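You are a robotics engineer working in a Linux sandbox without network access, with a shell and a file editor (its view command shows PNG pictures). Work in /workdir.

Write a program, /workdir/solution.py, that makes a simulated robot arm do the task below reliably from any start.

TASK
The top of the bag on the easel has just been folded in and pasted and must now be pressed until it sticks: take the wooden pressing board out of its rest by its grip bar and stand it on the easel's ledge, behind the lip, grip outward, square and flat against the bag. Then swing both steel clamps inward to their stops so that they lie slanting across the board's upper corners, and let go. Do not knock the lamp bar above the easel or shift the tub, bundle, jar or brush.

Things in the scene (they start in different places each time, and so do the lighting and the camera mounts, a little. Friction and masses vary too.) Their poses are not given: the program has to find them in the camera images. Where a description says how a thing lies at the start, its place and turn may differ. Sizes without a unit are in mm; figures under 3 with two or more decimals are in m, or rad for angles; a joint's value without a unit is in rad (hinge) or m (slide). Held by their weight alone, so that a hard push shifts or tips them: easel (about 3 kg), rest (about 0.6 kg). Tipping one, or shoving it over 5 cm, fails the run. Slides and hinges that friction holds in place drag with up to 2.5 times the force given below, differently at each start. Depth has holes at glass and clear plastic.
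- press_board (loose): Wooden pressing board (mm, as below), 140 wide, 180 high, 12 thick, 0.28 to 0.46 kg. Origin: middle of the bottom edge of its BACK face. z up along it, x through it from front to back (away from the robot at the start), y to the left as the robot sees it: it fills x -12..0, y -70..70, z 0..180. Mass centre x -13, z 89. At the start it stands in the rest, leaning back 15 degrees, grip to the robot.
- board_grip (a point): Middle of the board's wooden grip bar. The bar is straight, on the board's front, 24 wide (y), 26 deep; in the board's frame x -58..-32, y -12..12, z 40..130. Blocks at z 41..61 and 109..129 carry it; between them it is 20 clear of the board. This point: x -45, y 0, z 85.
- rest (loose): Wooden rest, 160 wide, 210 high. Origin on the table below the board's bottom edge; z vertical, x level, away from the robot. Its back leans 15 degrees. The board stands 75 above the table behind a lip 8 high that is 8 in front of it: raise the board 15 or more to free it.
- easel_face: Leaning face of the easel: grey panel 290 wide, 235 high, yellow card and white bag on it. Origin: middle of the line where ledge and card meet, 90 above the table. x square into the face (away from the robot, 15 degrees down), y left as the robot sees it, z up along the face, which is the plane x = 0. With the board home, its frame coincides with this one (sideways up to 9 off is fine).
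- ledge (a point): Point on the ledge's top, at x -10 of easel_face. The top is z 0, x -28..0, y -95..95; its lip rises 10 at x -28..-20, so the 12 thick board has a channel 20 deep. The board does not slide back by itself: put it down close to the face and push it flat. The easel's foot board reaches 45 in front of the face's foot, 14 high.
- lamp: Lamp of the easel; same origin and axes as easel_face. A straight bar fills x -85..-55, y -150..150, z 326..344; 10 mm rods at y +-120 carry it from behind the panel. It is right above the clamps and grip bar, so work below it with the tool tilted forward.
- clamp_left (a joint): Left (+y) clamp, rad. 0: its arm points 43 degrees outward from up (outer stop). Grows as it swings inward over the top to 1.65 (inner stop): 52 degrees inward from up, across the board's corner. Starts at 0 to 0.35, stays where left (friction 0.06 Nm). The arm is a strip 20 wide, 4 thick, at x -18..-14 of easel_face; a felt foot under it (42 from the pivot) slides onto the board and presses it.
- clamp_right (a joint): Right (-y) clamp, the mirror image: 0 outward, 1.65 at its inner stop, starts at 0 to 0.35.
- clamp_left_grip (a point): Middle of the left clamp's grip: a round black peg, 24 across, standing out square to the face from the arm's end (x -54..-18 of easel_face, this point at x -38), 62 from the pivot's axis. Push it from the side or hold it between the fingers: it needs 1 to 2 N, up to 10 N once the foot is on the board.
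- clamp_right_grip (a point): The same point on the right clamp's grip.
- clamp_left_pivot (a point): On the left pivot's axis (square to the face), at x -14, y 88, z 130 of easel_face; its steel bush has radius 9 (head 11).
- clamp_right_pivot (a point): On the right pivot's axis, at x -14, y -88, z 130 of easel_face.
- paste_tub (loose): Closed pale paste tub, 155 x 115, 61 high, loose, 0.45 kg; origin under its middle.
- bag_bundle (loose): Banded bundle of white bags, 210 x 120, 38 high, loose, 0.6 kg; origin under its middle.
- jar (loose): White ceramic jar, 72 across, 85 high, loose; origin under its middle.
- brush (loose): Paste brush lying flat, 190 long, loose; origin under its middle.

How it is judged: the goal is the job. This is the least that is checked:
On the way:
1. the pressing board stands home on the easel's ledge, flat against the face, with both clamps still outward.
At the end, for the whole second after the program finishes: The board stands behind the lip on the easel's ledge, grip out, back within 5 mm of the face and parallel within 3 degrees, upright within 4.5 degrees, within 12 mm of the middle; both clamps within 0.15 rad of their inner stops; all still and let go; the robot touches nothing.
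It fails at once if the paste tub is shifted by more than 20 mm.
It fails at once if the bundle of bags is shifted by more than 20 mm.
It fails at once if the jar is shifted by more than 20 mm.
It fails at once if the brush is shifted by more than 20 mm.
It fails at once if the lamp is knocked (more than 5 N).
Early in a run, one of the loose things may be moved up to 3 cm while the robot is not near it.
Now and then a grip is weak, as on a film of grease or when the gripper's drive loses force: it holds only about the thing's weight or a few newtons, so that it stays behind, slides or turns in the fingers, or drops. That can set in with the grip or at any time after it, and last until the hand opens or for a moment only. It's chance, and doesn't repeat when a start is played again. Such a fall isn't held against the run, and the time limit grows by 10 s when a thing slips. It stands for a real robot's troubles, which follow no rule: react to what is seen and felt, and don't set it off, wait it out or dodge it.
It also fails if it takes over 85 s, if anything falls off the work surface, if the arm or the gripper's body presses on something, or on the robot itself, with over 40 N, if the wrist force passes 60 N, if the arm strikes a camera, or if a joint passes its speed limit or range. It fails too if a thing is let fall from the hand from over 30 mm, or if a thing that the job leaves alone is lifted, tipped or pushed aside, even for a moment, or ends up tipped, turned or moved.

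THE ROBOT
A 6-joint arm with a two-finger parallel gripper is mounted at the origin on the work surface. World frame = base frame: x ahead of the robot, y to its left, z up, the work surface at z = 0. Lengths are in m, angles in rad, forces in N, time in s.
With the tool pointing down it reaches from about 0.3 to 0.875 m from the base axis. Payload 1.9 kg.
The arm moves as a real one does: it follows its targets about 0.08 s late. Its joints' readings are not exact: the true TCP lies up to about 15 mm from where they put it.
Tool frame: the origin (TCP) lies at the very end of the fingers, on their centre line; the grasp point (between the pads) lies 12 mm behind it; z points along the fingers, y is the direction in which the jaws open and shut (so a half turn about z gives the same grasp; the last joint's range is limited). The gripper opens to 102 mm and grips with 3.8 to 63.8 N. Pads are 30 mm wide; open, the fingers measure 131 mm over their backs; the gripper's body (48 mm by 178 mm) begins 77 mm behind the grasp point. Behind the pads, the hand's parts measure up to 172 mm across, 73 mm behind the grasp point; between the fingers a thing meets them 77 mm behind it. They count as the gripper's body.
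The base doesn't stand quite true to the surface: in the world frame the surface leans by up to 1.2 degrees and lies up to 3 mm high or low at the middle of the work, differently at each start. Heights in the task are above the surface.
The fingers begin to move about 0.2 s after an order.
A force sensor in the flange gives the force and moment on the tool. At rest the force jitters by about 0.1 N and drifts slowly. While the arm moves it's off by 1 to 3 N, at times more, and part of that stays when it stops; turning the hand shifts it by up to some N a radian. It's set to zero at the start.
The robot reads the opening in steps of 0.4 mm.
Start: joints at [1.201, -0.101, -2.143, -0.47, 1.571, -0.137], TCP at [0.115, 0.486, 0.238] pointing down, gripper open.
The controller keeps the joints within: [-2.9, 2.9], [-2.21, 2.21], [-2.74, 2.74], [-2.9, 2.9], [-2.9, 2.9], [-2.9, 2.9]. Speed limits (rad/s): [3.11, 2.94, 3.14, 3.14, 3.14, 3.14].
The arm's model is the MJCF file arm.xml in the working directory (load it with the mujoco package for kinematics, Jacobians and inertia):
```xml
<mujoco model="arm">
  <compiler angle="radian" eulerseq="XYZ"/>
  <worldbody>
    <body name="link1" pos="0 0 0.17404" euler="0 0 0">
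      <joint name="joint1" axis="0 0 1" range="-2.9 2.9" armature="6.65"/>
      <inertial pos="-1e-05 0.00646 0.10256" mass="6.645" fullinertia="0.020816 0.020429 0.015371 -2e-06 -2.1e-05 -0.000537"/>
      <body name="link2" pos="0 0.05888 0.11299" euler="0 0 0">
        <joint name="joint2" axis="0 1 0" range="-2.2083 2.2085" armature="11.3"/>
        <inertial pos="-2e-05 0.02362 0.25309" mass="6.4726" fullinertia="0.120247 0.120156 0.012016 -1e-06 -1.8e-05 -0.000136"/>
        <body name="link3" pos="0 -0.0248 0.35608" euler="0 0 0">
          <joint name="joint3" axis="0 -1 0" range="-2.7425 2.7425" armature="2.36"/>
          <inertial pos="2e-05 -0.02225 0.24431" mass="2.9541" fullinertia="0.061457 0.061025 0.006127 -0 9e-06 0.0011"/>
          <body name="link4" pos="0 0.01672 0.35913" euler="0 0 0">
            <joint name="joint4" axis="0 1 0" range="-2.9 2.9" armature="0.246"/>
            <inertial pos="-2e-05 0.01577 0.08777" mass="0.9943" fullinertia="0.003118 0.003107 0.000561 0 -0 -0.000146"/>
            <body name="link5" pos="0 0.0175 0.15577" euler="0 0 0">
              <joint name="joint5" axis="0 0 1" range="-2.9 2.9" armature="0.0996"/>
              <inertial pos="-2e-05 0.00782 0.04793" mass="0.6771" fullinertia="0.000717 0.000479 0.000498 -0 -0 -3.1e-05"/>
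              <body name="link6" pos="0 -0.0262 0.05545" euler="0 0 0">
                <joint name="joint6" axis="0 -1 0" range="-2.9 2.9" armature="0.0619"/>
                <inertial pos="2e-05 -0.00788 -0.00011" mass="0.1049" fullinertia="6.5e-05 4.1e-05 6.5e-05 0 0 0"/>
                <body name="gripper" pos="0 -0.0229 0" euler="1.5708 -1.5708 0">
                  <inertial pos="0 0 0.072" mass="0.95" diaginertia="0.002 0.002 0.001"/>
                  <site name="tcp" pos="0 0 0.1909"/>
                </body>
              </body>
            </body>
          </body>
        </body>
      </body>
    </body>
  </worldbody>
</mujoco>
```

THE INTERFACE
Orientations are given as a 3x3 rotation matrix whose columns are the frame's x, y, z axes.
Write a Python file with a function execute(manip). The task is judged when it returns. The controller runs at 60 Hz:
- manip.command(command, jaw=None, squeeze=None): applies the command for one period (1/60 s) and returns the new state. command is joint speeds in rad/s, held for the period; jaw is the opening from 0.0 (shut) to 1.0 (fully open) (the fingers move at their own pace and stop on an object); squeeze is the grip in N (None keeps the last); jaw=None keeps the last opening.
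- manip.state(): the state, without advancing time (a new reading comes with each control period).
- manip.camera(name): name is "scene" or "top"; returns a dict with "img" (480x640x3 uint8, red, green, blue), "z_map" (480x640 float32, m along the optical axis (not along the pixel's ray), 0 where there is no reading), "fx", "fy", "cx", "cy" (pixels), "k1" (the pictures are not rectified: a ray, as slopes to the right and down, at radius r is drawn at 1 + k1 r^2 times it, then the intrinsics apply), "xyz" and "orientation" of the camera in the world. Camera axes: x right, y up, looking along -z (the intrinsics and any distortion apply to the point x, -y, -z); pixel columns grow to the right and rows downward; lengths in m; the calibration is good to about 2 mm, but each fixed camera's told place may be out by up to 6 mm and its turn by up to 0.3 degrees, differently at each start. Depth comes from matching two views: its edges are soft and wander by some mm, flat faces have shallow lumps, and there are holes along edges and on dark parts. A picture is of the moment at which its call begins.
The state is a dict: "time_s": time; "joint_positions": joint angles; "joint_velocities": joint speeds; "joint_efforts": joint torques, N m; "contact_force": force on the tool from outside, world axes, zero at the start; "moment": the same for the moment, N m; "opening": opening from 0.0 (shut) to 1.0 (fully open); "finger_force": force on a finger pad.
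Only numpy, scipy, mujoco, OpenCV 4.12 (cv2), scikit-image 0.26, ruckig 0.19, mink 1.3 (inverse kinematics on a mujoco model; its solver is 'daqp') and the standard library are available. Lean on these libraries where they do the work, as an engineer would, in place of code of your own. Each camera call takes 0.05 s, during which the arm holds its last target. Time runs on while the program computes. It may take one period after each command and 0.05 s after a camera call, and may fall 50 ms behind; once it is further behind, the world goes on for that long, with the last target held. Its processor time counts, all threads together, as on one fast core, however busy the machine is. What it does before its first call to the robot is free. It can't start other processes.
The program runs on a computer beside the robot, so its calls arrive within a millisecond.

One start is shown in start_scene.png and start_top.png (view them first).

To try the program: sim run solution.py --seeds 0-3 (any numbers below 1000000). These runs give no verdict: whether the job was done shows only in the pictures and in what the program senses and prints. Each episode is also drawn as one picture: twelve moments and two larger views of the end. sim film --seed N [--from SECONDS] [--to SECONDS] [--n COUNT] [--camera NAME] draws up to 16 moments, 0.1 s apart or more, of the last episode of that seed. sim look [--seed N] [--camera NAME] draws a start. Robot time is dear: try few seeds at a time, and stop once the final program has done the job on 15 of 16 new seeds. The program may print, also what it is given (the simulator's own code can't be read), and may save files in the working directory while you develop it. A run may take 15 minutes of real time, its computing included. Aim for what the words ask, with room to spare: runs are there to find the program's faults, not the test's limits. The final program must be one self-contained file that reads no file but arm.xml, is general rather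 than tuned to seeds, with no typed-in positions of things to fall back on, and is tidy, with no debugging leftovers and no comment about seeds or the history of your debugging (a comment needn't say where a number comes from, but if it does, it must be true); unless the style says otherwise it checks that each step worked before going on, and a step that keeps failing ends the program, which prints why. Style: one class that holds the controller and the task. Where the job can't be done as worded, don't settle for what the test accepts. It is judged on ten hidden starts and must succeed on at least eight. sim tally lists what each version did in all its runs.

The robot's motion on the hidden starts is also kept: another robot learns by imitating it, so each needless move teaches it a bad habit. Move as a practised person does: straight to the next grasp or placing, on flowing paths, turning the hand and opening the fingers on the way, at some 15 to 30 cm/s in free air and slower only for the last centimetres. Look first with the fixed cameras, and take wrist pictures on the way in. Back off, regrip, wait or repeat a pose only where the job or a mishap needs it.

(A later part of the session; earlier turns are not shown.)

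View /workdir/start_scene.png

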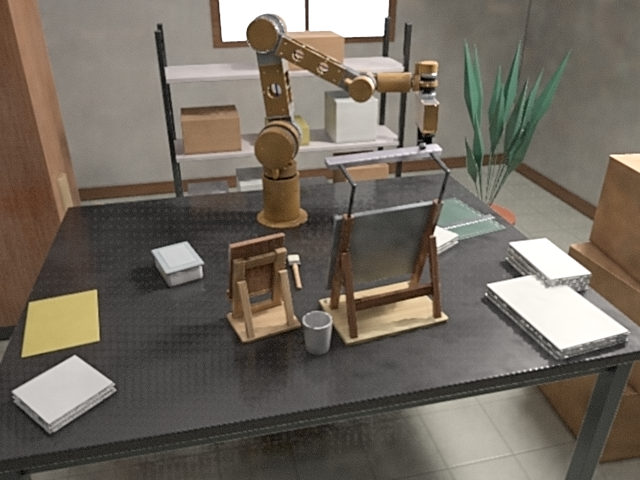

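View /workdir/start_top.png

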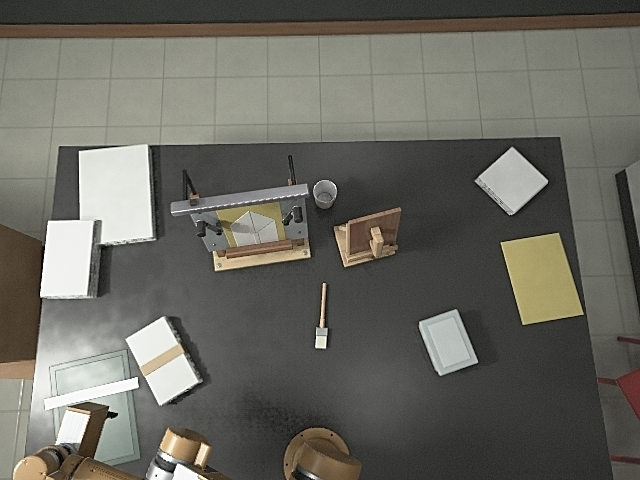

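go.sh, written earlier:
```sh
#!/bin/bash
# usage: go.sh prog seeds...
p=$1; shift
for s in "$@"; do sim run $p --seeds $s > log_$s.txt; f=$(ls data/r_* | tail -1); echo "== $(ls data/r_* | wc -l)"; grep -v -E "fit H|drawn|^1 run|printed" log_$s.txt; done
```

```bash
cd /workdir && sim film --seed 208 --from 11 --to 19.1 --n 16; cat go.sh; cat dev.py; cat an.py
```

```bash
cd /workdir && sed -n 1,520p solution.py
```

```bash
cd /workdir && sed -n 521,1100p solution.py
```

```text
picture: /workdir/pics/part_4_208.png
#!/bin/bash
# usage: go.sh prog seeds...
p=$1; shift
for s in "$@"; do sim run $p --seeds $s > log_$s.txt; f=$(ls data/r_* | tail -1); echo "== $(ls data/r_* | wc -l)"; grep -v -E "fit H|fit E|glide True|drawn|^1 run|printed" log_$s.txt; done
import sys,pickle,time,importlib;sys.path.insert(0,'/workdir')
import solution as S
from solution import *
np.set_printoptions(suppress=True,linewidth=170,precision=1)
def show(T): return None if T is None else np.r_[T[:3,3]*1000,rotvec(T)/DEG].round(1)
class Dev(BoardPresser):
    def __init__(s,m):
        s.log=[];s.shots=[];s.tag='';s.weak=False;super().__init__(m)
    def p(s,*a):print('%.2f'%s.manip.state()['time_s'],*a)
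    def tick(s,pose=None):
        super().tick(pose);s.log.append((s.tag,s.state,s.target,s.offset,np.zeros(3),s.easel))
    def look(s):
        super().look();s.shots.append((s.shot,s.state,[]))
    def best_fit(s,m,st,fr,cov=(),*a):
        r=super().best_fit(m,st,fr,cov,*a)
        if m is HAND:return r
        n='B' if m is BOARD else 'E'
        if r is not None:s.shots[-1][2].append((n,r))
        s.p(' fit',n,len(st),show(r),'from first',None if r is None else show(inv(st[0])@r))
        return r
    def update_hand(s,**a):
        r=super().update_hand(**a);s.shots[-1][2].append(('H',s.hand_now));s.p(' fit H',r,s.offset*1000);return r
    def go_and_inspect(s,w):
        r=super().go_and_inspect(w);s.p(' clamps',[round(float(x),2) for x in r.values()]);return r
    def glide(s,*a,**k):
        s.tag='glide%d'%len(s.log);r=super().glide(*a,**k);s.p('glide',r,'gap %.1f'%(s.gap*1000),'ff %.1f'%s.state['finger_force']);s.tag='';return r
    def touch(s,*a,**k):
        s.tag='touch%d'%len(s.log);h=s.hand;r=super().touch(*a,**k);s.p('touch',r,'went %.1f'%(1000*norm((s.hand-h)[:3,3])),show(inv(s.easel)@s.hand_now@(s.held if s.held is not None else np.eye(4)))[:3],'ff %.1f'%s.state['finger_force']);s.tag='';return r
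def execute(manip,cls=Dev):
    d=cls(manip)
    try:d.run();d.p('DONE')
    except (Failure,Mishap) as e:d.p('FAIL',e)
    finally:
        q=np.array([l[2] for l in d.log]);print('qmin',q.min(0).round(2).tolist(),'qmax',q.max(0).round(2).tolist())
        pickle.dump((d.log,d.shots),open('/workdir/data/r_%d.pkl'%time.time_ns(),'wb'))
import sys,glob,pickle
from solution import *
import solution as S
class M:
    def state(s):return dict(joint_positions=np.zeros(6),contact_force=np.zeros(3))
np.set_printoptions(suppress=True,linewidth=190,precision=1)
def load(i):return pickle.load(open(sorted(glob.glob('data/r_*'))[i],'rb'))
def setshot(b,shot,st):
    class MM_:
        def state(s):return st
        def camera(s,n):return shot
    b.manip=MM_();b.look()
def draw(b,items,k=4):
    c=b.project(items[0][1][:3,3]+[0,0,.05])[0].astype(int)-[80,60] if items else np.array([240,180])
    c=np.clip(c,0,[480,360]);im=cv2.resize(b.shot['img'][c[1]:c[1]+120,c[0]:c[0]+160,::-1],None,fx=k,fy=k,interpolation=cv2.INTER_CUBIC)
    for n,T in items:
        for p in b.project(apply(T,b.in_sight(dict(B=BOARD,E=EASEL,H=HAND)[n],'edges',T)[:,0]))[0]:
            cv2.circle(im,tuple(np.rint((p-c+.5)*k-.5).astype(int).tolist()),1,dict(B=(0,255,0),E=(255,255,0),H=(0,0,255))[n],-1)
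    cv2.putText(im,'%.1f'%b.state['time_s'],(5,20),0,.7,(0,255,255))
    return im
if __name__=='__main__':
    log,shots=load(int(sys.argv[1]));b=BoardPresser(M())
    if len(sys.argv)>2:
        t0,t1,n=map(float,sys.argv[2:5])
        for tag,st,tg,off,z,E in log[::int(n)]:
            if t0<=st['time_s']<=t1:
                b.offset=off;H=inv(E)@b.hand_at(st['joint_positions']);G=inv(E)@b.hand_at(tg)
                print('%.2f'%st['time_s'],tag,H[:3,3]*1000,(G-H)[:3,3]*1000,'F',(z-st['contact_force'])@E[:3,:3],'M',(st['moment']@E[:3,:3]*100).round(),'%.1f %.1f'%(st['opening']*102,st['finger_force']))
    else:
        ims=[]
        for shot,st,it in shots[:12]:setshot(b,shot,st);ims.append(draw(b,it))
        while len(ims)%3:ims.append(ims[0]*0)
        cv2.imwrite('pics/a.png',np.vstack([np.hstack(ims[i:i+3]) for i in range(0,len(ims),3)]))
```

```text
"""Stand the pressing board on the easel and swing both clamps across it.

Things are found by fitting box models to the top camera's depths and colour edges, and all
poses are kept in the frame of those pictures. The gripper's body is found the same way, which
tells how far off the arm's own readings are. Contacts are finished by touch.
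"""
import itertools

import cv2
import mink
import mujoco
import numpy as np
import ruckig
from numpy.linalg import inv, norm
from scipy.interpolate import BSpline
from scipy.spatial.transform import Rotation

MM = 1e-3
DEG = np.pi / 180
DT = 1 / 60
LAG = 0.08               # of the arm behind its targets
JAW_RANGE = 102 * MM
FREE_SPEED = 0.28
NEAREST = 0.43           # of the tilted tool to the base axis, before the elbow folds shut
LEAN = 15 * DEG
GRIP_TILT = 55 * DEG     # of the tool from square to the board
LEAST_TILT = 38 * DEG    # with a flatter grip the arm cannot bring the board to the ledge
CLAMP_OUT = 43 * DEG     # of a clamp's arm from upright, at its outer stop
CLAMP_STOP = 1.65
LEFT, RIGHT = 1, -1
CELL = 10 * MM           # of the height map, which is MAP_CELLS square about the base
MAP_CELLS = 200

# How far, in mm, each round of a fit searches.
REACHES = (10, 7, 5, 4, 3, 3)
# Ways in which a fit may move a model: rows of (shift, turn) in the model's own frame.
ANY = np.eye(6)
SHIFT = ANY[:3]
PINCHED = ANY[[0, 1, 2, 4, 5]]
STANDING = np.vstack([SHIFT, [0, 0, 0, -np.sin(LEAN), 0, np.cos(LEAN)]])
SLIDING = np.vstack([[np.cos(LEAN), 0, np.sin(LEAN), 0, 0, 0], ANY[1], STANDING[3]])


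def frame(xyz=(0, 0, 0), turn=(0, 0, 0)):
    """4x4 pose from a place in mm and a rotation vector."""
    T = np.eye(4)
    T[:3, :3] = Rotation.from_rotvec(np.array(turn, float)).as_matrix()
    T[:3, 3] = np.array(xyz) * MM
    return T


def tool(xyz, tilt):
    """Tool pose at a place in mm: jaws along y, pointing along x and tilted down from there."""
    return frame(xyz, (0, np.pi / 2 + tilt, 0)) @ frame(turn=(0, 0, np.pi))


def grip_pose(tilt):
    """The tool in the board's frame, with the grip bar's middle between the pads."""
    return tool((-45, 0, 85), tilt) @ frame((0, 0, 12))


def backed(pose, mm):
    return pose @ frame((0, 0, -mm))


def raised(pose, mm):
    return frame((0, 0, mm)) @ pose


def bearing(pose):
    return np.arctan2(pose[1, 3], pose[0, 3])


def apply(T, points):
    return np.asarray(points) @ T[:3, :3].T + T[:3, 3]


def rotvec(T):
    return Rotation.from_matrix(T[:3, :3]).as_rotvec()


def lattice(*ticks_mm):
    return np.array(list(itertools.product(*ticks_mm))) * MM


def curve_through(poses):
    """A smooth curve from the first pose to the last that rounds off those between.

    Returns its length, in which a radian of turn counts as 0.2 m, and two functions of the
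    distance along it: the pose, and the speed that the bends there and ahead allow.
    """
    control = np.array([np.r_[T[:3, 3], rotvec(T @ inv(poses[0]))] for T in poses])
    degree = min(2, len(poses) - 1)
    knots = np.r_[[0] * degree, np.linspace(0, 1, len(poses) - degree + 1), [1] * degree]
    spline = BSpline(knots, control, degree)
    u = np.linspace(0, 1, 200)
    strides = np.diff(spline(u), axis=0) * np.repeat([1, 0.2], 3)
    steps = norm(strides.reshape(-1, 2, 3), axis=2).max(1) + 1e-9
    distance = np.r_[0, np.cumsum(steps)]
    bend = norm(np.diff(strides / steps[:, None], axis=0), axis=1) / steps[1:]
    braked = 0.8 / (bend + 1e-3) + 2 * 0.5 * distance[1:-1]
    allowed = np.sqrt(np.minimum.accumulate(braked[::-1])[::-1] - 2 * 0.5 * distance[1:-1])

    def pose_at(s):
        point = spline(np.interp(s, distance, u))
        pose = frame(point[:3] / MM, point[3:])
        pose[:3, :3] = pose[:3, :3] @ poses[0][:3, :3]
        return pose
    return distance[-1], pose_at, lambda s: max(0.05, np.interp(s, distance[1:-1], allowed))


def box_model(boxes, step):
    """Face samples (point, normal) and edge samples (point, direction) of boxes given in mm."""
    bounds = np.array(boxes, float).reshape(-1, 3, 2) * MM
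    faces, edges = [], []
    for box in bounds:
        inset = np.minimum(8 * MM, (box[:, 1] - box[:, 0]) / 2)
        ticks = [np.linspace(lo + d, hi - d, 1 + int((hi - lo - 2 * d) / (step * MM)))
                 for (lo, hi), d in zip(box, inset)]
        for a, axis in enumerate(np.eye(3)):
            b, c = (a + 1) % 3, (a + 2) % 3
            if min(inset[b], inset[c]) >= 8 * MM:
                for side, u, v in itertools.product((0, 1), ticks[b], ticks[c]):
                    faces.append([np.roll([box[a, side], u, v], a), (2 * side - 1) * axis])
            for t, u, v in itertools.product(ticks[a], box[b], box[c]):
                edges.append([np.roll([t, u, v], a), axis])
    return dict(bounds=bounds, faces=np.array(faces), edges=np.array(edges))


LAMP_BAR = (-85, -55, -150, 150, 326, 344)
LAMP = box_model([LAMP_BAR], 50)
# Panel, card, ledge, lip and lamp.
EASEL = box_model([(0.5, 10, -145, 145, 0, 235), (0, 0.5, -80, 80, 0, 200), (-28, 0, -95, 95, -12, 0),
                   (-28, -20, -95, 95, 0, 10), LAMP_BAR], 10)
# Plate, grip bar and its two blocks.
BOARD = box_model([(-12, 0, -70, 70, 0, 180), (-58, -32, -12, 12, 40, 130),
                   (-32, -12, -11, 11, 41, 61), (-32, -12, -11, 11, 109, 129)], 7)
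HAND_BODY = (-24, 24, -89, 89, -190, -89)
HAND = box_model([HAND_BODY], 7)
# These only serve to tell what they hide.
WRIST_HOUSING = (-28, 28, -28, 28, -280, -198)
WRIST = box_model([WRIST_HOUSING], 50)
WHOLE_HAND = box_model([(-12, 12, -20, 20, -89, 0), HAND_BODY, WRIST_HOUSING], 50)
WRIST_LINK = box_model([(-35, 35, -35, 35, -190, 60)], 50)
CLAMP = box_model([(-54, -14, -12, 12, -12, 12), (-18, -14, -8, 8, -70, 0)], 50)

# Points that stand for a body when its room is checked.
FINGER_TIPS = lattice((-15, 15), (-45, 45), (0,))
BOARD_BACK = lattice((0,), np.linspace(-70, 70, 8), np.linspace(0, 180, 10))
HAND_HULL = np.vstack([lattice((-15, 15), (-45, 45), (0, -30, -60)),
                       lattice((-24, 0, 24), np.linspace(-89, 89, 9), np.linspace(-190, -85, 5))])
LINK_HULL = lattice((-40, 0, 40), (-40, 0, 40), (-45,))


class Failure(Exception):
    """The job cannot go on."""


class Mishap(Exception):
    """A step went wrong and can be tried again."""


class BoardPresser:
    def __init__(self, manip):
        self.manip = manip
        model = mujoco.MjModel.from_xml_path("arm.xml")
        self.arm = mink.Configuration(model)
        self.tcp_task = mink.FrameTask("tcp", "site", position_cost=1.0, orientation_cost=0.1)
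        self.limits = [mink.ConfigurationLimit(model, min_distance_from_limits=0.03)]
        self.offset = np.zeros(3)    # the hand as seen, less the hand as the joints tell it
        self.jaw = self.squeeze = None
        self.shot = self.rays = self.depth = self.cloud = self.colour = None
        self.table = self.easel = self.rest = self.board = None
        self.held = None             # the board in the tool's frame, while it is gripped
        self.scenery = np.full((MAP_CELLS, MAP_CELLS), 0.06, np.float32)    # unseen cells count as taken
        self.state = manip.state()
        self.target = np.array(self.state["joint_positions"])
        self.force = np.array(self.state["contact_force"])

    # ------------------------------------------------------------------ arm

    def hand_at(self, joints):
        self.arm.update(joints)
        T = self.arm.get_transform_frame_to_world("tcp", "site").as_matrix()
        T[:3, 3] += self.offset
        return T

    @property
    def hand(self):
        """Where the hand has been sent."""
        return self.hand_at(self.target)

    @property
    def hand_now(self):
        return self.hand_at(self.state["joint_positions"])

    def skeleton(self, joints):
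        """Base, shoulder, elbow, the three wrist joints and the back of the last one's housing."""
        housing = apply(self.hand_at(joints), [0, 0, -0.26])
        return np.vstack([[0, 0, 0], self.arm.data.xpos[2:7] + self.offset, housing])

    def solve(self, pose, joints, steps=2):
        self.arm.update(joints)
        self.tcp_task.set_target(mink.SE3.from_matrix(frame(-self.offset / MM) @ pose))
        for _ in range(steps):
            change = mink.solve_ik(self.arm, [self.tcp_task], 1.0, "daqp", damping=1e-6, limits=self.limits)
            self.arm.integrate_inplace(change / max(1, np.abs(change).max() / 0.4), 1.0)
        return self.arm.q

    def tick(self, pose=None):
        """One control period, towards a hand pose or holding still."""
        speeds = np.zeros(6) if pose is None else (self.solve(pose, self.target) - self.target) / DT
        speeds /= max(1, np.abs(speeds).max() / 2.2)
        self.target = self.target + speeds * DT
        self.state = self.manip.command(speeds, self.jaw, self.squeeze)
        self.force += 0.4 * (self.state["contact_force"] - self.force)

    def wait(self, seconds, done=lambda: False):
        for _ in range(round(seconds / DT)):
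            self.tick()
            if done():
                return True
        return False

    @property
    def gap(self):
        return self.state["opening"] * JAW_RANGE

    @property
    def gripping(self):
        return 18 * MM < self.gap < 32 * MM

    def set_jaw(self, gap_mm, squeeze=None):
        self.jaw, self.squeeze = gap_mm * MM / JAW_RANGE, squeeze

    def let_go(self):
        self.set_jaw(60)
        self.held = None
        if not self.wait(1.5, lambda: self.gap > 34 * MM):
            raise Failure("the fingers do not open")

    def guard(self, force=9.0, twist=0.5, after_contact=False):
        """A test for glide: has the hand run into something, or is the board getting away?

        The sensor's reading wanders as the hand turns, so it is compared with its recent level.
        Just after a contact, the time in which that load lets up is left out.
        """
        def reading():
            # The moment about the jaws' axis counts less: it swings as the hand speeds up and slows down.
            return np.r_[self.force, self.state["moment"] @ self.hand_now[:3, :3] * [1, 0.55, 1]]
        level, grip = reading(), self.state["finger_force"]
        armed = self.state["time_s"] + 0.5 * after_contact

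        def stop():
            now = reading()
            if self.state["time_s"] < armed:
                level[:] = now
            change = now - level
            level[:] += change * DT / 0.5
            slipping = self.held is not None and (not self.gripping or self.state["finger_force"] < 0.6 * grip)
            return norm(change[:3]) > force or norm(change[3:]) > twist or slipping
        return stop

    def glide(self, poses, speed=FREE_SPEED, end_speed=0.0, stop=None, on_way=None):
        """Move along a smooth curve to the last pose. Brakes and returns False once stop() is true."""
        length, pose_at, speed_at = curve_through([self.hand, *poses])
        timing, now, then = ruckig.Ruckig(1, DT), ruckig.InputParameter(1), ruckig.OutputParameter(1)
        now.target_position, now.target_velocity = [length], [end_speed]
        now.max_acceleration, now.max_jerk = [0.7], [6.0]
        whole, result = True, ruckig.Result.Working
        while result == ruckig.Result.Working:
            here, pace = now.current_position[0], now.current_velocity[0]
            now.max_velocity = [min(speed, speed_at(here), speed_at(here + 0.08 * pace))]
            result = timing.update(now, then)
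            then.pass_to_input(now)
            self.tick(pose_at(then.new_position[0]))
            if on_way:
                on_way()
            if whole and stop and stop():
                whole = False
                now.control_interface = ruckig.ControlInterface.Velocity
                now.target_velocity, now.max_acceleration, now.max_jerk = [0.0], [2.0], [40.0]
        return whole

    def travel(self, poses, speed=FREE_SPEED, after_contact=False):
        if not self.glide(poses, speed, stop=self.guard(9, 0.8 if after_contact else 0.5, after_contact)):
            raise Mishap("the hand met something or the grip gave way")

    def touch(self, direction, force, reach_mm, speed=0.02):
        """Creep on until the push has grown by force. Returns False if nothing is met within reach."""
        pose, before = self.hand, self.force.copy()
        for _ in range(round(reach_mm * MM / speed / DT)):
            pose[:3, 3] += direction * speed * DT
            self.tick(pose)
            if (before - self.force) @ direction > force:
                pose[:3, 3] -= direction * speed * LAG
                self.tick(pose)
                return True
        return False

    # --------------------------------------------------------------- vision

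    def look(self):
        """Take a top picture, with the joints' readings of the same moment."""
        self.state = self.manip.state()
        shot = self.shot = self.manip.camera("top")
        if self.rays is None:
            row, col = np.mgrid[:480, :640].astype(np.float32)
            x, y = (col - shot["cx"]) / shot["fx"], (row - shot["cy"]) / shot["fy"]
            swell = 1
            for _ in range(3):
                swell = 1 + shot["k1"] * (x * x + y * y) / swell ** 2
            self.rays = (np.dstack([x / swell, -y / swell, -np.ones_like(x)])
                         @ shot["orientation"].T).astype(np.float32)
        self.depth = np.where(shot["z_map"] > 0, shot["z_map"], np.nan)
        self.cloud = self.rays * self.depth[..., None] + shot["xyz"].astype(np.float32)
        self.colour = cv2.sqrt(shot["img"].astype(np.float32))

    def heights(self):
        normal = self.table[:3, 2]
        return self.cloud @ normal.astype(np.float32) - float(self.table[:3, 3] @ normal)

    def hue_and_saturation(self):
        return cv2.split(cv2.cvtColor(cv2.blur(self.shot["img"], (3, 3)), cv2.COLOR_RGB2HSV))[:2]

    def project(self, points):
        """Pixel coordinates and depths of points."""
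        shot = self.shot
        local = (points - shot["xyz"]) @ shot["orientation"]
        slope = local[..., :2] * [1, -1] / -local[..., 2:]
        slope = slope * (1 + shot["k1"] * (slope ** 2).sum(-1, keepdims=True))
        return slope * [shot["fx"], shot["fy"]] + [shot["cx"], shot["cy"]], -local[..., 2]

    def probe(self, points):
        """For points: the surface point seen in their pixel, and how much nearer that is."""
        pixel, depth = self.project(points)
        col, row = np.clip(np.rint(pixel).astype(int), 0, [639, 479]).T
        return self.cloud[row, col], depth - self.depth[row, col]

    def shaded(self, points, model, T, margin):
        """Which points lie behind a model, grown by a margin, as the camera sees them."""
        points = apply(inv(T), points).T
        ray = apply(inv(T), self.shot["xyz"])[:, None] - points
        a = (model["bounds"][:, :, :1] - margin - points) / ray
        b = (model["bounds"][:, :, 1:] + margin - points) / ray
        enter, leave = np.minimum(a, b).max(1), np.maximum(a, b).min(1)
        return ((leave > enter) & (leave > 0)).any(0)

    def in_sight(self, model, part, T, covers=()):
        """The model's samples that neither it nor the covers, pairs of model and pose, hide."""
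        points = apply(T, model[part][:, 0])
        hidden = self.shaded(points, model, T, -0.1 * MM)
        for cover in covers:
            hidden |= self.shaded(points, *cover, 6 * MM)
        return model[part][~hidden]

    def board_covers(self):
        hand = self.hand_now
        link = frame(self.offset / MM) @ self.arm.get_transform_frame_to_world("link5", "body").as_matrix()
        return [(WHOLE_HAND, hand), (WRIST_LINK, link), (LAMP, self.easel)]

    def face_terms(self, faces, T, reach):
        """Points, normals, distances to the measured surface and weights, for a model's faces."""
        seen, nearer = self.probe(apply(T, faces[:, 0]))
        ok = np.abs(nearer) < 3 * reach + 8 * MM
        points, normals = faces[ok, 0], faces[ok, 1]
        gap = ((apply(inv(T), seen[ok]) - points) * normals).sum(1)
        return points, normals, gap, 0.1 / (1 + (gap / (reach + 2 * MM)) ** 2)

    def edge_terms(self, edges, T, reach):
        """The same for a model's edges and the nearest strong colour edge across each."""
        points = edges[:, 0]
        sight = points - apply(inv(T), self.shot["xyz"])
        across = np.cross(edges[:, 1], sight / norm(sight, axis=1, keepdims=True))
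        sine = norm(across, axis=1)
        across /= sine[:, None]
        pixel = self.project(apply(T, points))[0]
        per_metre = (self.project(apply(T, points + across * MM))[0] - pixel) / MM
        steps = np.linspace(-1, 1, 25) * (reach + 3 * MM)
        strips = (pixel[:, None] + per_metre[:, None] * steps[:, None]).astype(np.float32)
        colours = cv2.remap(self.colour, strips, None, cv2.INTER_CUBIC)
        contrast = norm(np.diff(colours, axis=1), axis=2) * MM / (steps[1] - steps[0])
        steps = (steps[1:] + steps[:-1]) / 2
        best = (contrast * np.exp(-0.5 * (steps / (reach + MM)) ** 2)).argmax(1)
        peak = contrast ** 2 * (np.abs(steps - steps[best, None]) < 2.2 * MM)
        gap = peak @ steps / (peak.sum(1) + 1e-9)
        hidden = self.probe(apply(T, points))[1] > 3 * reach + 15 * MM
        strength = np.minimum(contrast[np.arange(len(best)), best], 1) ** 2
        return points, across, gap, strength * sine * ~hidden / (1 + (2 * gap / reach) ** 2)

    def fit(self, model, T, free, covers=(), reaches_mm=REACHES):
        """Pull a model onto the picture.

        Returns its pose, the share of its faces that the depths confirm, and how well its edges show.
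        """
        faces, edges = (self.in_sight(model, part, T, covers) for part in ("faces", "edges"))
        sight = apply(inv(T), self.shot["xyz"]) - faces[:, 0]
        faces = faces[(sight * faces[:, 1]).sum(1) > 0.25 * norm(sight, axis=1)]    # depth fails at a graze
        if min(len(faces), len(edges)) < 20:
            return T, 0.0, 0.0
        for reach in np.array(reaches_mm) * MM:
            terms = zip(self.face_terms(faces, T, reach), self.edge_terms(edges, T, reach))
            points, normals, gap, weight = map(np.concatenate, terms)
            A = np.hstack([normals, np.cross(points, normals)]) @ free.T
            step = np.linalg.solve(A.T * weight @ A + 1e-4 * np.eye(len(free)), A.T * weight @ gap) @ free
            T = T @ frame(step[:3] / MM, step[3:])
        share = np.mean(np.abs(self.probe(apply(T, faces[:, 0]))[1]) < 10 * MM)
        return T, share, weight[-len(edges):].mean()

    def best_fit(self, model, starts, free, covers=(), least=0.5, reaches_mm=REACHES):
        """The pose that fits best from any of the starts, or None if none fits."""
        fits = [self.fit(model, T, free, covers, reaches_mm) for T in starts]
        good = [(share + outline, T) for T, share, outline in fits if share > least]
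        return max(good, key=lambda pair: pair[0])[1] if good else None

    def find_table(self):
        points = self.cloud[::5, ::5].reshape(-1, 3).astype(float)
        points = points[(norm(points[:, :2] - [0.5, 0], axis=1) < 0.45) & (np.abs(points[:, 2]) < 0.03)]
        A = np.c_[points[:, :2], np.ones(len(points))]
        keep = np.ones(len(points), bool)
        for band in np.array([12, 7, 5, 4]) * MM:
            plane = np.linalg.lstsq(A[keep], points[keep, 2], rcond=None)[0]
            keep = np.abs(points[:, 2] - A @ plane) < band
        return frame((0, 0, plane[2] / MM), (plane[1], -plane[0], 0))

    def blobs(self, mask, least):
        """The seen points of each connected patch of at least so many pixels."""
        _, labels, stats, _ = cv2.connectedComponentsWithStats((mask & (self.depth > 0)).astype(np.uint8))
        return [self.cloud[labels == k] for k in np.flatnonzero(stats[1:, cv2.CC_STAT_AREA] >= least) + 1]

    def find_by_top(self, model, band, length, origin_mm, covers):
        """Find a leaning thing by its top: a bar of known length within a band of height."""
        height, starts = self.heights(), []
        for points in self.blobs((height > band[0]) & (height < band[1]), 120):
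            xy = apply(inv(self.table), points)[:, :2]
            axes = np.linalg.eigh(np.cov(xy.T))[1].T
            lo, hi = np.percentile(xy @ axes.T, [1, 99], axis=0)
            if hi[0] - lo[0] < 0.06 and abs(hi[1] - lo[1] - length) < 0.025:
                centre = (lo + hi) / 2 @ axes
                away = axes[0] * np.sign(axes[0] @ centre)
                below = self.table @ frame((*centre / MM, 0), (0, 0, np.arctan2(away[1], away[0])))
                starts.append(below @ frame(origin_mm, (0, LEAN, 0)))
        return self.best_fit(model, starts, STANDING, covers, 0.45)

    def find_easel(self, covers=()):
        return self.find_by_top(EASEL, (0.42, 0.46), 0.295, (-20, 0, 88), covers)

    def find_standing_board(self, covers=()):
        return self.find_by_top(BOARD, (0.225, 0.27), 0.135, (-36, 0, 74), covers)

    def update_easel(self, board):
        easel = self.find_easel([(WHOLE_HAND, self.hand_now), (BOARD, board)])
        if easel is not None:
            self.easel = easel

    def update_hand(self, first=False):
        """Find the gripper's body. Its short ends are easily mistaken, so it is tried at several places."""
        told = seen = self.hand_now
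        covers = [(WRIST, told)]
        if first:
            seen = self.fit(HAND, told, SHIFT, covers, (20, 15, 10, 7, 5))[0]
        starts = [seen @ frame((0, y, 0)) for y in (range(-15, 16, 5) if first else (-4, 0, 4))]
        seen = self.best_fit(HAND, starts, SHIFT, covers, 0.6, (4, 3, 3))
        if seen is not None:
            self.offset = self.offset + (seen - told)[:3, 3]
        return seen is not None

    def update_held(self, turns=(0,), slides_mm=(0,)):
        """Find the board in the fingers, trying it turned about the pads and slid along its bar."""
        hand, pads = self.hand_now, frame((0, 0, -12))
        starts = [hand @ pads @ frame(turn=(0, -turn * DEG, 0)) @ inv(pads) @ self.held @ frame((0, 0, -slide))
                  for turn in turns for slide in slides_mm]
        board = self.best_fit(BOARD, starts, PINCHED, self.board_covers(), 0.6)
        if board is not None:
            self.held = inv(hand) @ board
        return board is not None

    def find_fallen_board(self):
        """Find the board, grip side up, as a flat patch of red-brown wood of the right size."""
        hue, saturation = self.hue_and_saturation()
        random, starts = np.random.default_rng(0), []
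        for points in self.blobs((hue < 14) & (saturation > 45) & (self.heights() > 0), 500):
            trios = points[random.integers(len(points), size=(100, 3))]
            normals = np.cross(trios[:, 1] - trios[:, 0], trios[:, 2] - trios[:, 0])
            normals /= norm(normals, axis=1, keepdims=True) + 1e-12
            on_plane = np.abs(points @ normals.T - (trios[:, 0] * normals).sum(1)) < 6 * MM
            flat = points[on_plane[:, on_plane.sum(0).argmax()]]
            middle, axes = flat.mean(0), np.linalg.eigh(np.cov(flat.T))[1].T
            x = axes[0] * np.sign(axes[0] @ (middle - self.shot["xyz"]))
            centre, size, angle = cv2.minAreaRect(((flat - middle) @ axes[1:].T / MM).astype(np.float32))
            if min(size) < 70 or max(size) > 260:
                continue
            for quarter in range(4):
                z = np.array([np.cos((angle + 90 * quarter) * DEG), np.sin((angle + 90 * quarter) * DEG)]) @ axes[1:]
                T = frame(middle / MM + centre @ axes[1:])
                T[:3, :3] = np.column_stack([x, np.cross(z, x), z])
                spare = (180 - size[quarter % 2]) / 2
                for shift in ((0,) if abs(spare) < 8 else (-spare, spare)):
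                    starts.append(T @ frame((12, 0, shift - 90)))
        board = self.best_fit(BOARD, starts, ANY, self.board_covers())
        if board is None:
            return None
        # The plate looks the same either way up, but the bar lies 5 mm nearer to its foot.
        ends = np.stack([lattice((-58,), range(-8, 9, 2), (40, 130)), np.tile([0, 1, 0], (18, 1))], axis=1)

        def bar_match(T):
            return self.edge_terms(ends, T, 3 * MM)[3].mean()
        both = [self.fit(BOARD, T, ANY, self.board_covers(), (4, 3, 3))[0]
                for T in (board, board @ frame((0, 0, 180), (np.pi, 0, 0)))]
        return max(both, key=bar_match)

    def clamp_angle(self, side):
        """A clamp's angle, from the points that stand out from the face along its peg's circle."""
        col, row = self.project(apply(self.easel, [-0.038, 0.088 * side, 0.17]))[0].astype(int)
        patch = self.cloud[max(0, row - 35):row + 35, max(0, col - 45):col + 45]
        points = apply(inv(self.easel), patch.reshape(-1, 3)) / MM
        inward, up = 88 - side * points[:, 1], points[:, 2] - 130
        angles = np.arctan2(inward, up) + CLAMP_OUT
        on_peg = ((np.abs(points[:, 0] + 42) < 13) & (np.abs(np.hypot(inward, up) - 64) < 16)
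                  & (angles > -0.35) & (angles < CLAMP_STOP + 0.35))
```

```text
        if on_peg.sum() < 10:
            return None
        angle = np.median(angles[on_peg])
        for _ in range(3):
            near = on_peg & (np.abs(angles - angle) < 0.35)
            if near.any():
                # The camera sees the peg's upper side, so its axis lies lower than the points.
                angle = np.arctan2(inward[near].mean(), up[near].mean() - 7) + CLAMP_OUT
        return angle

    # ------------------------------------------------------------ free room

    def cells(self, points):
        """Height map indices of points, and their heights above the table."""
        points = apply(inv(self.table), points)
        index = np.clip((points[:, :2] / CELL + MAP_CELLS / 2).astype(int), 0, MAP_CELLS - 1)
        return tuple(index.T), points[:, 2]

    def map_scenery(self, board):
        """Enter all that the picture shows, but for the arm and the board, in the height map."""
        ignored = np.zeros((480, 640), np.uint8)
        pixels, depths = self.project(self.skeleton(self.state["joint_positions"]))
        for k, radius in enumerate((0.12, 0.13, 0.12, 0.1, 0.08, 0.08)):
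            width = int(2 * radius * self.shot["fx"] / depths[k:k + 2].min())
            cv2.line(ignored, *np.rint(pixels[k:k + 2]).astype(int).tolist(), 1, width)
        for body in (apply(self.hand_now, HAND_HULL), apply(board, BOARD["edges"][:, 0])):
            hull = cv2.convexHull(np.rint(self.project(body)[0]).astype(np.int32))
            cv2.fillConvexPoly(ignored, hull, 1)
            cv2.polylines(ignored, [hull], True, 1, 11)
        height = cv2.medianBlur(np.nan_to_num(self.heights()).astype(np.float32), 3)
        coloured = self.hue_and_saturation()[1] > 70
        height[coloured] = np.maximum(height[coloured], 12 * MM)    # the depths can miss a thin handle
        seen = (ignored == 0) & (height > -0.03) & (self.depth > 0)
        seen[::2] = seen[:, ::2] = False
        index, _ = self.cells(self.cloud[seen])
        self.scenery[index] = 0
        np.maximum.at(self.scenery, index, height[seen])

    def above_scenery(self, points, margin=5 * MM):
        (i, j), height = self.cells(points)
        return np.all(height > cv2.dilate(self.scenery, np.ones((3, 3)))[i, j] + margin)

    def trace(self, poses, joints, held=None):
        """The joints at the end of a glide, or None if the arm cannot make it or something is in the way."""
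        if joints is None:
            return None
        length, pose_at, _ = curve_through([self.hand_at(joints), *poses])
        for s in np.linspace(0, length, 2 + int(length / 0.03))[1:]:
            pose = pose_at(s)
            joints = self.solve(pose, joints, 3)
            miss = inv(pose) @ self.hand_at(joints)
            reached = norm(miss[:3, 3]) < 3 * MM and norm(rotvec(miss)) < 2 * DEG
            if not (reached and abs(joints[3]) < 2.5 and 0.4 < joints[4] < 2.7):
                return None
            wrist = self.skeleton(joints)[3:]
            wrist = np.vstack([wrist, (wrist[:-1] + wrist[1:]) / 2])
            points = [apply(pose, HAND_HULL), (wrist[:, None] + LINK_HULL).reshape(-1, 3)]
            if held is not None:
                points.append(apply(pose @ held, BOARD_BACK))
            if not self.above_scenery(np.vstack(points)):
                return None
        return joints

    def route(self, start, goal, outline):
        """Poses between two: on the straight line, but with the outline (points in the tool's frame)
        drawn back from the easel and the rest, and not too near the base."""
        count = int(norm((goal - start)[:3, 3]) / 0.1)
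        way = []
        for share in np.arange(1, count + 1) / (count + 1):
            via = frame(turn=share * rotvec(goal @ inv(start))) @ start
            via[:3, 3] = (1 - share) * start[:3, 3] + share * goal[:3, 3]
            way.append(self.drawn_back(via, outline))
        return way

    def drawn_back(self, pose, outline):
        """The easel's clearance allows for its having been moved since it was last seen."""
        pose = pose.copy()
        for thing, half_width, clearance in ((self.easel, 0.21, 0.05), (self.rest, 0.11, 0.025)):
            level = thing @ frame(turn=(0, -LEAN, 0))
            x, y, _ = apply(inv(level) @ pose, outline).T
            if y.min() < half_width and y.max() > -half_width:
                pose[:3, 3] -= level[:3, 0] * max(0, x.max() + clearance)
        pose[:2, 3] *= max(1, NEAREST / norm(pose[:2, 3]))
        return pose

    # ---------------------------------------------------------------- board

    def survey(self):
        for _ in range(3):
            self.look()
            self.table = self.find_table()
            self.easel, self.board = self.find_easel(), self.find_standing_board()
            if self.easel is not None and self.board is not None:
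                self.rest = self.board
                self.map_scenery(self.board)
                return
        raise Failure("the easel or the board is not to be seen")

    def hand_for(self, board):
        return board @ inv(self.held)

    def grip_tilt(self):
        return np.arctan2(-self.held[2, 2], self.held[2, 0])

    def is_standing(self, board):
        """Is it up in the rest or on the easel, leaning about as they do?"""
        return self.cells(board[None, :3, 3])[1][0] > 0.055 and any(
            norm(rotvec(inv(thing) @ board)) < 20 * DEG for thing in (self.rest, self.easel))

    def board_is_home(self, covers=()):
        """Tilted, askew or on the lip, the board would stand out from the face on the whole."""
        self.easel = self.fit(EASEL, self.easel, SLIDING, [(WHOLE_HAND, self.hand_now), (BOARD, self.easel)])[0]
        covers = [*self.board_covers(), *covers]
        starts = [self.easel @ frame((0, y, 0)) for y in (-8, 0, 8)]
        board = self.best_fit(BOARD, starts, ANY[:2], covers, 0.45, (4, 3, 3))
        if board is None:
            return False
        _, normals, gap, _ = self.face_terms(self.in_sight(BOARD, "faces", board, covers), board, 12 * MM)
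        x, y, _ = apply(inv(self.easel), board[:3, 3])
        front = gap[normals[:, 0] < 0]
        return len(front) > 20 and abs(np.median(front) - x) < 4.5 * MM and abs(y) < 9 * MM

    def close_on(self, grip):
        """Go in along the tool's axis and close on the grip bar. Returns whether the grip is firm."""
        pose = self.board @ grip
        far = norm((pose - self.hand)[:3, 3]) > 45 * MM
        self.travel([backed(pose, 40), pose] if far else [pose], 0.15)
        self.set_jaw(0, 60)
        firm = self.wait(0.8, lambda: self.state["finger_force"] > 40)
        if not self.gripping:
            raise Mishap("the fingers missed the grip bar")
        # The pads centre the bar and turn it square; only an error along them stays.
        error = (inv(self.board) @ self.hand_now - grip)[:3, 3] / MM
        self.held = inv(frame(error * [1, 0, 1]) @ grip)
        return firm

    def has_slipped(self, gripped, mm, degrees):
        """Has the board slid or turned between the pads since it was held as gripped?"""
        change = self.held @ inv(gripped)
        return norm(change[[0, 2], 3]) > mm * MM or norm(rotvec(change)) > degrees * DEG

    def update_standing_board(self):
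        board = self.find_standing_board(self.board_covers())
        if board is None:
            board = self.best_fit(BOARD, [self.board], ANY, self.board_covers())
        if board is None:
            raise Mishap("the board is no longer where it was")
        self.board = board
        if norm((board - self.rest)[:3, 3]) < 0.06:
            self.rest = board

    def take_standing_board(self):
        """Grip the board and raise it clear of the lip. Returns the way on, away from its stand."""
        grip = grip_pose(GRIP_TILT)
        before = backed(self.board @ grip, 105)
        self.travel(self.route(self.hand, before, FINGER_TIPS) + [before])
        self.look()
        if not self.update_hand(first=True):
            raise Mishap("the hand is not where it was sent")
        for _ in range(3):
            self.update_standing_board()
            # On the easel, the board is centred as it rises, so that it does not catch under a clamp.
            off_centre = apply(inv(self.easel), self.board[:3, 3])[1] / MM
            up = self.board @ frame((-2, -off_centre if abs(off_centre) < 20 else 0, 28))
            lifted = self.close_on(grip) and self.glide([self.hand_for(up)], 0.15, stop=self.guard(after_contact=True))
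            self.look()
            gripped = self.held
            if not (self.gripping and self.update_held(slides_mm=(0, 22))):
                break
            if lifted and not self.has_slipped(gripped, 13, 8):
                self.held = gripped
                self.update_easel(self.hand_now @ gripped)
                return [self.hand_for(up @ frame((-48, 0, 2)))]
            if not self.is_standing(self.hand_now @ self.held):
                break
            print("Gripping again: the grip was weak.")
            self.set_down(self.board, -self.board[:3, 2])
            self.wait(0.2)
            self.look()
        raise Mishap("the board did not come up with the hand")

    def set_down(self, board, down):
        """Lower the held board to a pose in which it is borne, and open the fingers."""
        above = (board - self.hand_now @ self.held)[:3, 3] @ down / MM
        if above > 6:
            self.glide([self.hand_for(frame(-4 * down) @ board)], 0.1, 0.02, self.guard())
        self.touch(down, 2.5, 14)
        self.let_go()
        self.board = board

    def carry_board(self, way):
        """Bring the board before the ledge, and see there just how it and the easel stand."""
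        start = way[-1] if way else self.hand
        side = np.clip(apply(inv(self.easel), start[:3, 3])[1] / MM, -25, 25)
        outline = apply(self.held, BOARD_BACK)
        last_via = self.drawn_back(self.hand_for(self.easel @ frame((-85, side, 24))), outline)
        self.travel([*way, *self.route(start, last_via, outline), last_via,
                     self.hand_for(self.easel @ frame((-66, 0, 24)))], 0.25)
        self.look()
        self.update_hand()
        gripped = self.held
        if self.update_held() and not self.has_slipped(gripped, 9, 5):
            # The picture is sure sideways; in the other directions it is about as good as what was known.
            change = inv(gripped) @ self.held
            self.held = gripped @ frame(change[:3, 3] / MM * [0.6, 1, 0.5], 0.5 * rotvec(change))
        elif not self.update_held((-12, 0, 12), (-10, 0, 15)) or self.grip_tilt() < LEAST_TILT:
            raise Mishap("the board has turned in the fingers")
        self.update_easel(self.hand_now @ self.held)

    def seat_board(self):
        """Put the board down close to the face, foot first, and push it flat with an easy grip."""
        def foot_at(x, z):
            return self.hand_for(self.easel @ frame((x, 0, z), (0, -1 * DEG, 0)))
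        inward, _, up = self.easel[:3, :3].T
        way = [foot_at(-30, 24), foot_at(-3, 24), foot_at(-3, 12), foot_at(-3, 4)]
        self.glide(way, 0.12, 0.02, self.guard(10, 1.5))
        if abs((way[-1] - self.hand)[:3, 3] @ inward) > 4 * MM:
            raise Mishap("the board met something or slipped on its way to the ledge")
        self.touch(-up, 3, 30)
        self.set_jaw(0, 20)
        for reach in (20, 6):
            self.touch(inward, 5, reach, 0.01)
            self.look()
            if self.board_is_home():
                self.let_go()
                return
        raise Mishap("the board is not flat on the ledge")

    # ------------------------------------------------------------- recovery

    def way_over(self, start, goal, height_mm):
        """Up from one pose, across at a height, and down onto another."""
        ends = [raised(T, max(0, height_mm - T[2, 3] / MM)) for T in (start, goal)]
        middle = frame(turn=rotvec(goal @ inv(start)) / 2) @ start
        middle[:3, 3] = (ends[0] + ends[1])[:3, 3] / 2
        middle[:2, 3] *= np.mean([norm(T[:2, 3]) for T in ends]) / norm(middle[:2, 3])
        return [ends[0], middle, ends[1], goal]

    def way_free(self, board, grip):
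        """Lifts a lying board, drawing it out from under the easel or the rest as far as it takes."""
        for back, up in itertools.product(range(0, 121, 20), (35, 55)):
            lift = frame(-back * (self.easel @ frame(turn=(0, -LEAN, 0)))[:3, 0] + [0, 0, up])
            if self.above_scenery(apply(lift @ board, BOARD_BACK)):
                return [frame(-0.2 * back * self.easel[:3, 0] + [0, 0, up]) @ board @ grip, lift @ board @ grip]
        return [raised(board @ grip, 35), raised(board @ grip, 70)]

    def plan_reach(self, board, grip, joints):
        """A clear way to just before a grip on a lying board, and the joints at the grip."""
        pose = board @ grip
        if self.above_scenery(apply(pose, HAND_HULL)):
            for height in (150, 250):
                way = self.way_over(self.hand_at(joints), backed(pose, 60), height)
                end = self.trace([pose], self.trace(way, joints))
                if end is not None:
                    return way, end
        return None

    def plan_fetch(self, board, joints):
        """A grip on a lying board that suits the easel, the way to it and the way to bring the board upright."""
        for grip in (grip_pose(GRIP_TILT), grip_pose(45 * DEG)):
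            reach = self.plan_reach(board, grip, joints)
            if reach is None:
                continue
            free = self.way_free(board, grip)
            up, lifted = free[-1], self.trace(free, reach[1])
            for share, height in itertools.product((0.5, 0, 1), (150, 200)):
                turn = (1 - share) * bearing(up) + share * bearing(self.easel)
                upright = frame(turn=(0, 0, turn)) @ frame((480, 0, height), (0, LEAN, 0)) @ grip
                upright = self.drawn_back(upright, apply(inv(grip), BOARD_BACK))
                way = [raised(up, height - 20), upright]
                if self.trace(way, lifted, inv(grip)) is not None:
                    return grip, reach[0], free + way
        return None

    def lay_down(self):
        """Lay the held board on a free part of the table, turned so that it can be gripped anew."""
        def lying(turn, radius, heading):
            middle = frame(turn=(0, 0, turn)) @ frame((radius, 0, 0), (0, 0, heading))
            return self.table @ middle @ frame((-85, 0, 0), (0, np.pi / 2, 0))

        def effort(spot):
            hand = self.hand_for(spot)
            return norm((hand - start)[:3, 3]) + 0.1 * norm(rotvec(hand @ inv(start)))
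        start = self.hand
        spots = [lying(*place) for place in itertools.product(
            np.arange(-1.2, 1.21, 0.08), range(380, 580, 30), np.array([0, 45, -45, 80, -80, 115, -115]) * DEG)]
        spots = [spot for spot in spots if self.above_scenery(apply(spot, BOARD_BACK), -8 * MM)
                 and self.above_scenery(apply(spot @ grip_pose(45 * DEG), HAND_HULL))]
        for spot in sorted(spots, key=effort)[:60]:
            hover = raised(self.hand_for(spot), 25)
            for height in (130, 190):
                way = self.way_over(start, hover, height)
                joints = self.trace(way, self.target, self.held)
                if joints is not None and self.plan_fetch(spot, self.trace([backed(hover, 35)], joints)):
                    self.travel(way, 0.2)
                    self.set_down(spot, -self.table[:3, 2])
                    self.travel([backed(self.hand, 60)], 0.2)
                    return
        raise Failure("there is no room to lay the board down for a new grip")

    def grip_lying_board(self, grip):
        if not self.close_on(grip):
            self.let_go()
            raise Mishap("the grip was weak")

    def take_fallen_board(self):
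        """Pick the board up from where it lies. Returns the way on, which brings it upright."""
        plan = self.plan_fetch(self.board, self.target)
        if plan is None:
            self.move_fallen_board()
            plan = self.plan_fetch(self.board, self.target)
        if plan is None:
            raise Mishap("the board does not lie as it was put down")
        grip, way_in, way_out = plan
        self.travel(way_in)
        self.grip_lying_board(grip)
        self.travel(way_out, 0.2, after_contact=True)
        return []

    def move_fallen_board(self):
        """Take the board with any grip that has room, and lay it down where a better one has."""
        for tilt, half_turn in itertools.product((0, -15, 15, -30, 30, -45), (0, np.pi)):
            grip = grip_pose(tilt * DEG) @ frame(turn=(0, 0, half_turn))
            reach = self.plan_reach(self.board, grip, self.target)
            if reach is not None:
                self.travel(reach[0])
                self.grip_lying_board(grip)
                self.travel(self.way_free(self.board, grip), 0.12, after_contact=True)
                self.lay_down()
                return
        raise Failure("the board lies where the hand cannot get at its grip bar")

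    def regroup(self):
        """After a mishap, find out where the board is, and get ready to go on from there."""
        self.wait(0.5)
        if self.held is not None and self.gripping:
            self.regroup_with_board()
        else:
            self.search_board()

    def regroup_with_board(self):
        """Lift the board free of any lip and draw it back; lay it down if it has turned too far."""
        self.set_jaw(0, 60)
        self.look()
        self.update_hand()
        # A board that already hung flat below the hand has no cause to turn further.
        if not self.update_held(range(-15, 106, 15), (0, 20)) and (self.hand_now @ self.held)[2, 0] > -0.8:
            self.back_off(30)
            raise Mishap("the board cannot be made out in the fingers")
        board = self.hand_now @ self.held
        height = self.cells(apply(board, BOARD_BACK))[1].min() / MM
        if board[2, 0] < -0.8 and height < 45:
            self.touch(-self.table[:3, 2], 2, height + 10, 0.03)
            self.search_board()
            return
        self.update_easel(board)
        self.map_scenery(board)
        self.back_off(np.clip(130 - height, 10, 50))
        if self.grip_tilt() < LEAST_TILT:
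            self.lay_down()

    def back_off(self, up_mm):
        self.travel([raised(self.hand, up_mm)], 0.12, after_contact=True)
        self.travel([self.drawn_back(self.hand, apply(self.held, BOARD_BACK))], 0.12)

    def search_board(self):
        """Take the hand out of the camera's way and find the board wherever it has got to."""
        def on_easel():
            starts = [self.easel @ frame((-8, y, 5)) for y in (-20, 0, 20)]
            return self.best_fit(BOARD, starts, ANY, self.board_covers(), 0.8)
        self.let_go()
        aside = frame(turn=(0, 0, bearing(self.hand))) @ tool((300, 0, 350), np.pi / 2)
        self.glide([backed(self.hand, 70), aside], stop=self.guard(after_contact=True))
        for find in (self.find_standing_board, self.find_fallen_board, on_easel) * 2:
            self.look()
            board = find()
            if board is not None:
                self.board = board
                self.update_easel(board)
                self.map_scenery(board)
                return
        raise Failure("the board has fallen out of sight or onto its grip bar")

    # --------------------------------------------------------------- clamps

    @staticmethod
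    def peg(side, angle):
        """In the easel's frame: the foot of a clamp's peg, z along its arm."""
        return frame((0, 88 * side, 130), (side * (angle - CLAMP_OUT), 0, 0)) @ frame((0, 0, 62))

    def pusher(self, side, angle, out=0.0, behind=0):
        """The shut fingers with their back at the peg's outer side; out 1 draws them clear in front of it."""
        roll = 0.5 * side * (angle - CLAMP_OUT)
        at_peg = self.easel @ frame(self.peg(side, angle)[:3, 3] / MM, (roll, 0, 0))
        return at_peg @ tool((-33 - 50 * out, side * (21 + behind), 12 * out - 5), (36 + 9 * out) * DEG)

    def go_and_inspect(self, way):
        """Move on, shutting the fingers once they are clear. Returns both clamps' angles as seen from there."""
        def shut_fingers():
            if apply(inv(self.easel), self.hand[:3, 3])[0] < -0.072:
                self.set_jaw(0, 30)
        for _ in range(3):
            if self.glide(way, stop=self.guard(10, 0.9, after_contact=True), on_way=shut_fingers):
                break
            way = [backed(self.hand, 40), backed(way[-1], 30), way[-1]]
        else:
            raise Failure("the hand keeps meeting something in front of the easel")
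        for _ in range(3):
            self.look()
            self.update_hand()
            angles = {side: self.clamp_angle(side) for side in (LEFT, RIGHT)}
            home = self.board_is_home([(CLAMP, self.easel @ self.peg(side, angle))
                                       for side, angle in angles.items() if angle is not None])
            if home and None not in angles.values():
                break
        if not home:
            raise Mishap("the board does not stand home on the ledge")
        return {side: angle or 0.0 for side, angle in angles.items()}    # an unseen clamp counts as open

    def before_peg(self, side, angle):
        return self.pusher(side, max(0, angle - 0.1), 1, 12)

    def swing_clamp(self, side, angle):
        """Push a clamp round from an angle until its stop is felt. Returns the way out again."""
        start, end = max(0, angle - 0.1), CLAMP_STOP - 0.07
        arc = [self.pusher(side, a) for a in np.linspace(min(start + 0.1, end - 0.1), end, 8)]
        if self.glide([self.pusher(side, start, 0, 12), *arc], 0.14, 0.02, self.guard(16, 3)):
            self.touch(-side * (self.easel @ self.peg(side, CLAMP_STOP))[:3, 1], 4, 14)
        reached = apply(inv(self.easel), self.hand[:3, 3]) / MM
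        angle = np.arctan2(88 - side * reached[1], reached[2] - 130) + CLAMP_OUT + 0.3
        return [self.pusher(side, min(angle, CLAMP_STOP), out, 10) for out in (0.1, 0.75, 1.1)]

    def close_clamps(self, angles):
        """Starts with the hand before the left peg."""
        def is_open(side):
            return angles[side] < CLAMP_STOP - 0.08
        side, angle = LEFT, 0
        for _ in range(6):
            way = self.swing_clamp(side, angle)
            if is_open(-side):
                side, angle = -side, angles[-side]
                angles = self.go_and_inspect([*way, self.before_peg(side, angle)])
                continue
            angles = self.go_and_inspect(way)
            if not (is_open(LEFT) or is_open(RIGHT)):
                return
            side = min(angles, key=angles.get)
            angle = angles[side]
            angles = self.go_and_inspect([self.before_peg(side, angle)])
        raise Failure("a clamp does not go to its inner stop")

    # ------------------------------------------------------------------ job

    def place_board(self):
        """Get the board home. Ends before the left clamp and returns both clamps' angles."""
        trouble = None
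        for _ in range(7):
            try:
                if trouble:
                    self.regroup()
                    if self.held is None and self.is_standing(self.board) and self.board_is_home():
                        return self.go_and_inspect([self.before_peg(LEFT, 0)])
                way = []
                if self.held is None:
                    way = self.take_standing_board() if self.is_standing(self.board) else self.take_fallen_board()
                self.carry_board(way)
                self.seat_board()
                return self.go_and_inspect([backed(self.hand, 65), backed(self.hand, 100), self.before_peg(LEFT, 0)])
            except Mishap as mishap:
                trouble = mishap
                print(f"Trying again: {mishap}.")
        raise Failure(f"the board could not be put on the easel: {trouble}")

    def run(self):
        self.survey()
        self.set_jaw(60)
        self.close_clamps(self.place_board())


def execute(manip):
    try:
        BoardPresser(manip).run()
        print("Done: the board is home and both clamps are at their stops.")
    except (Failure, Mishap) as why:
        print(f"Stopped: {why}.")
```

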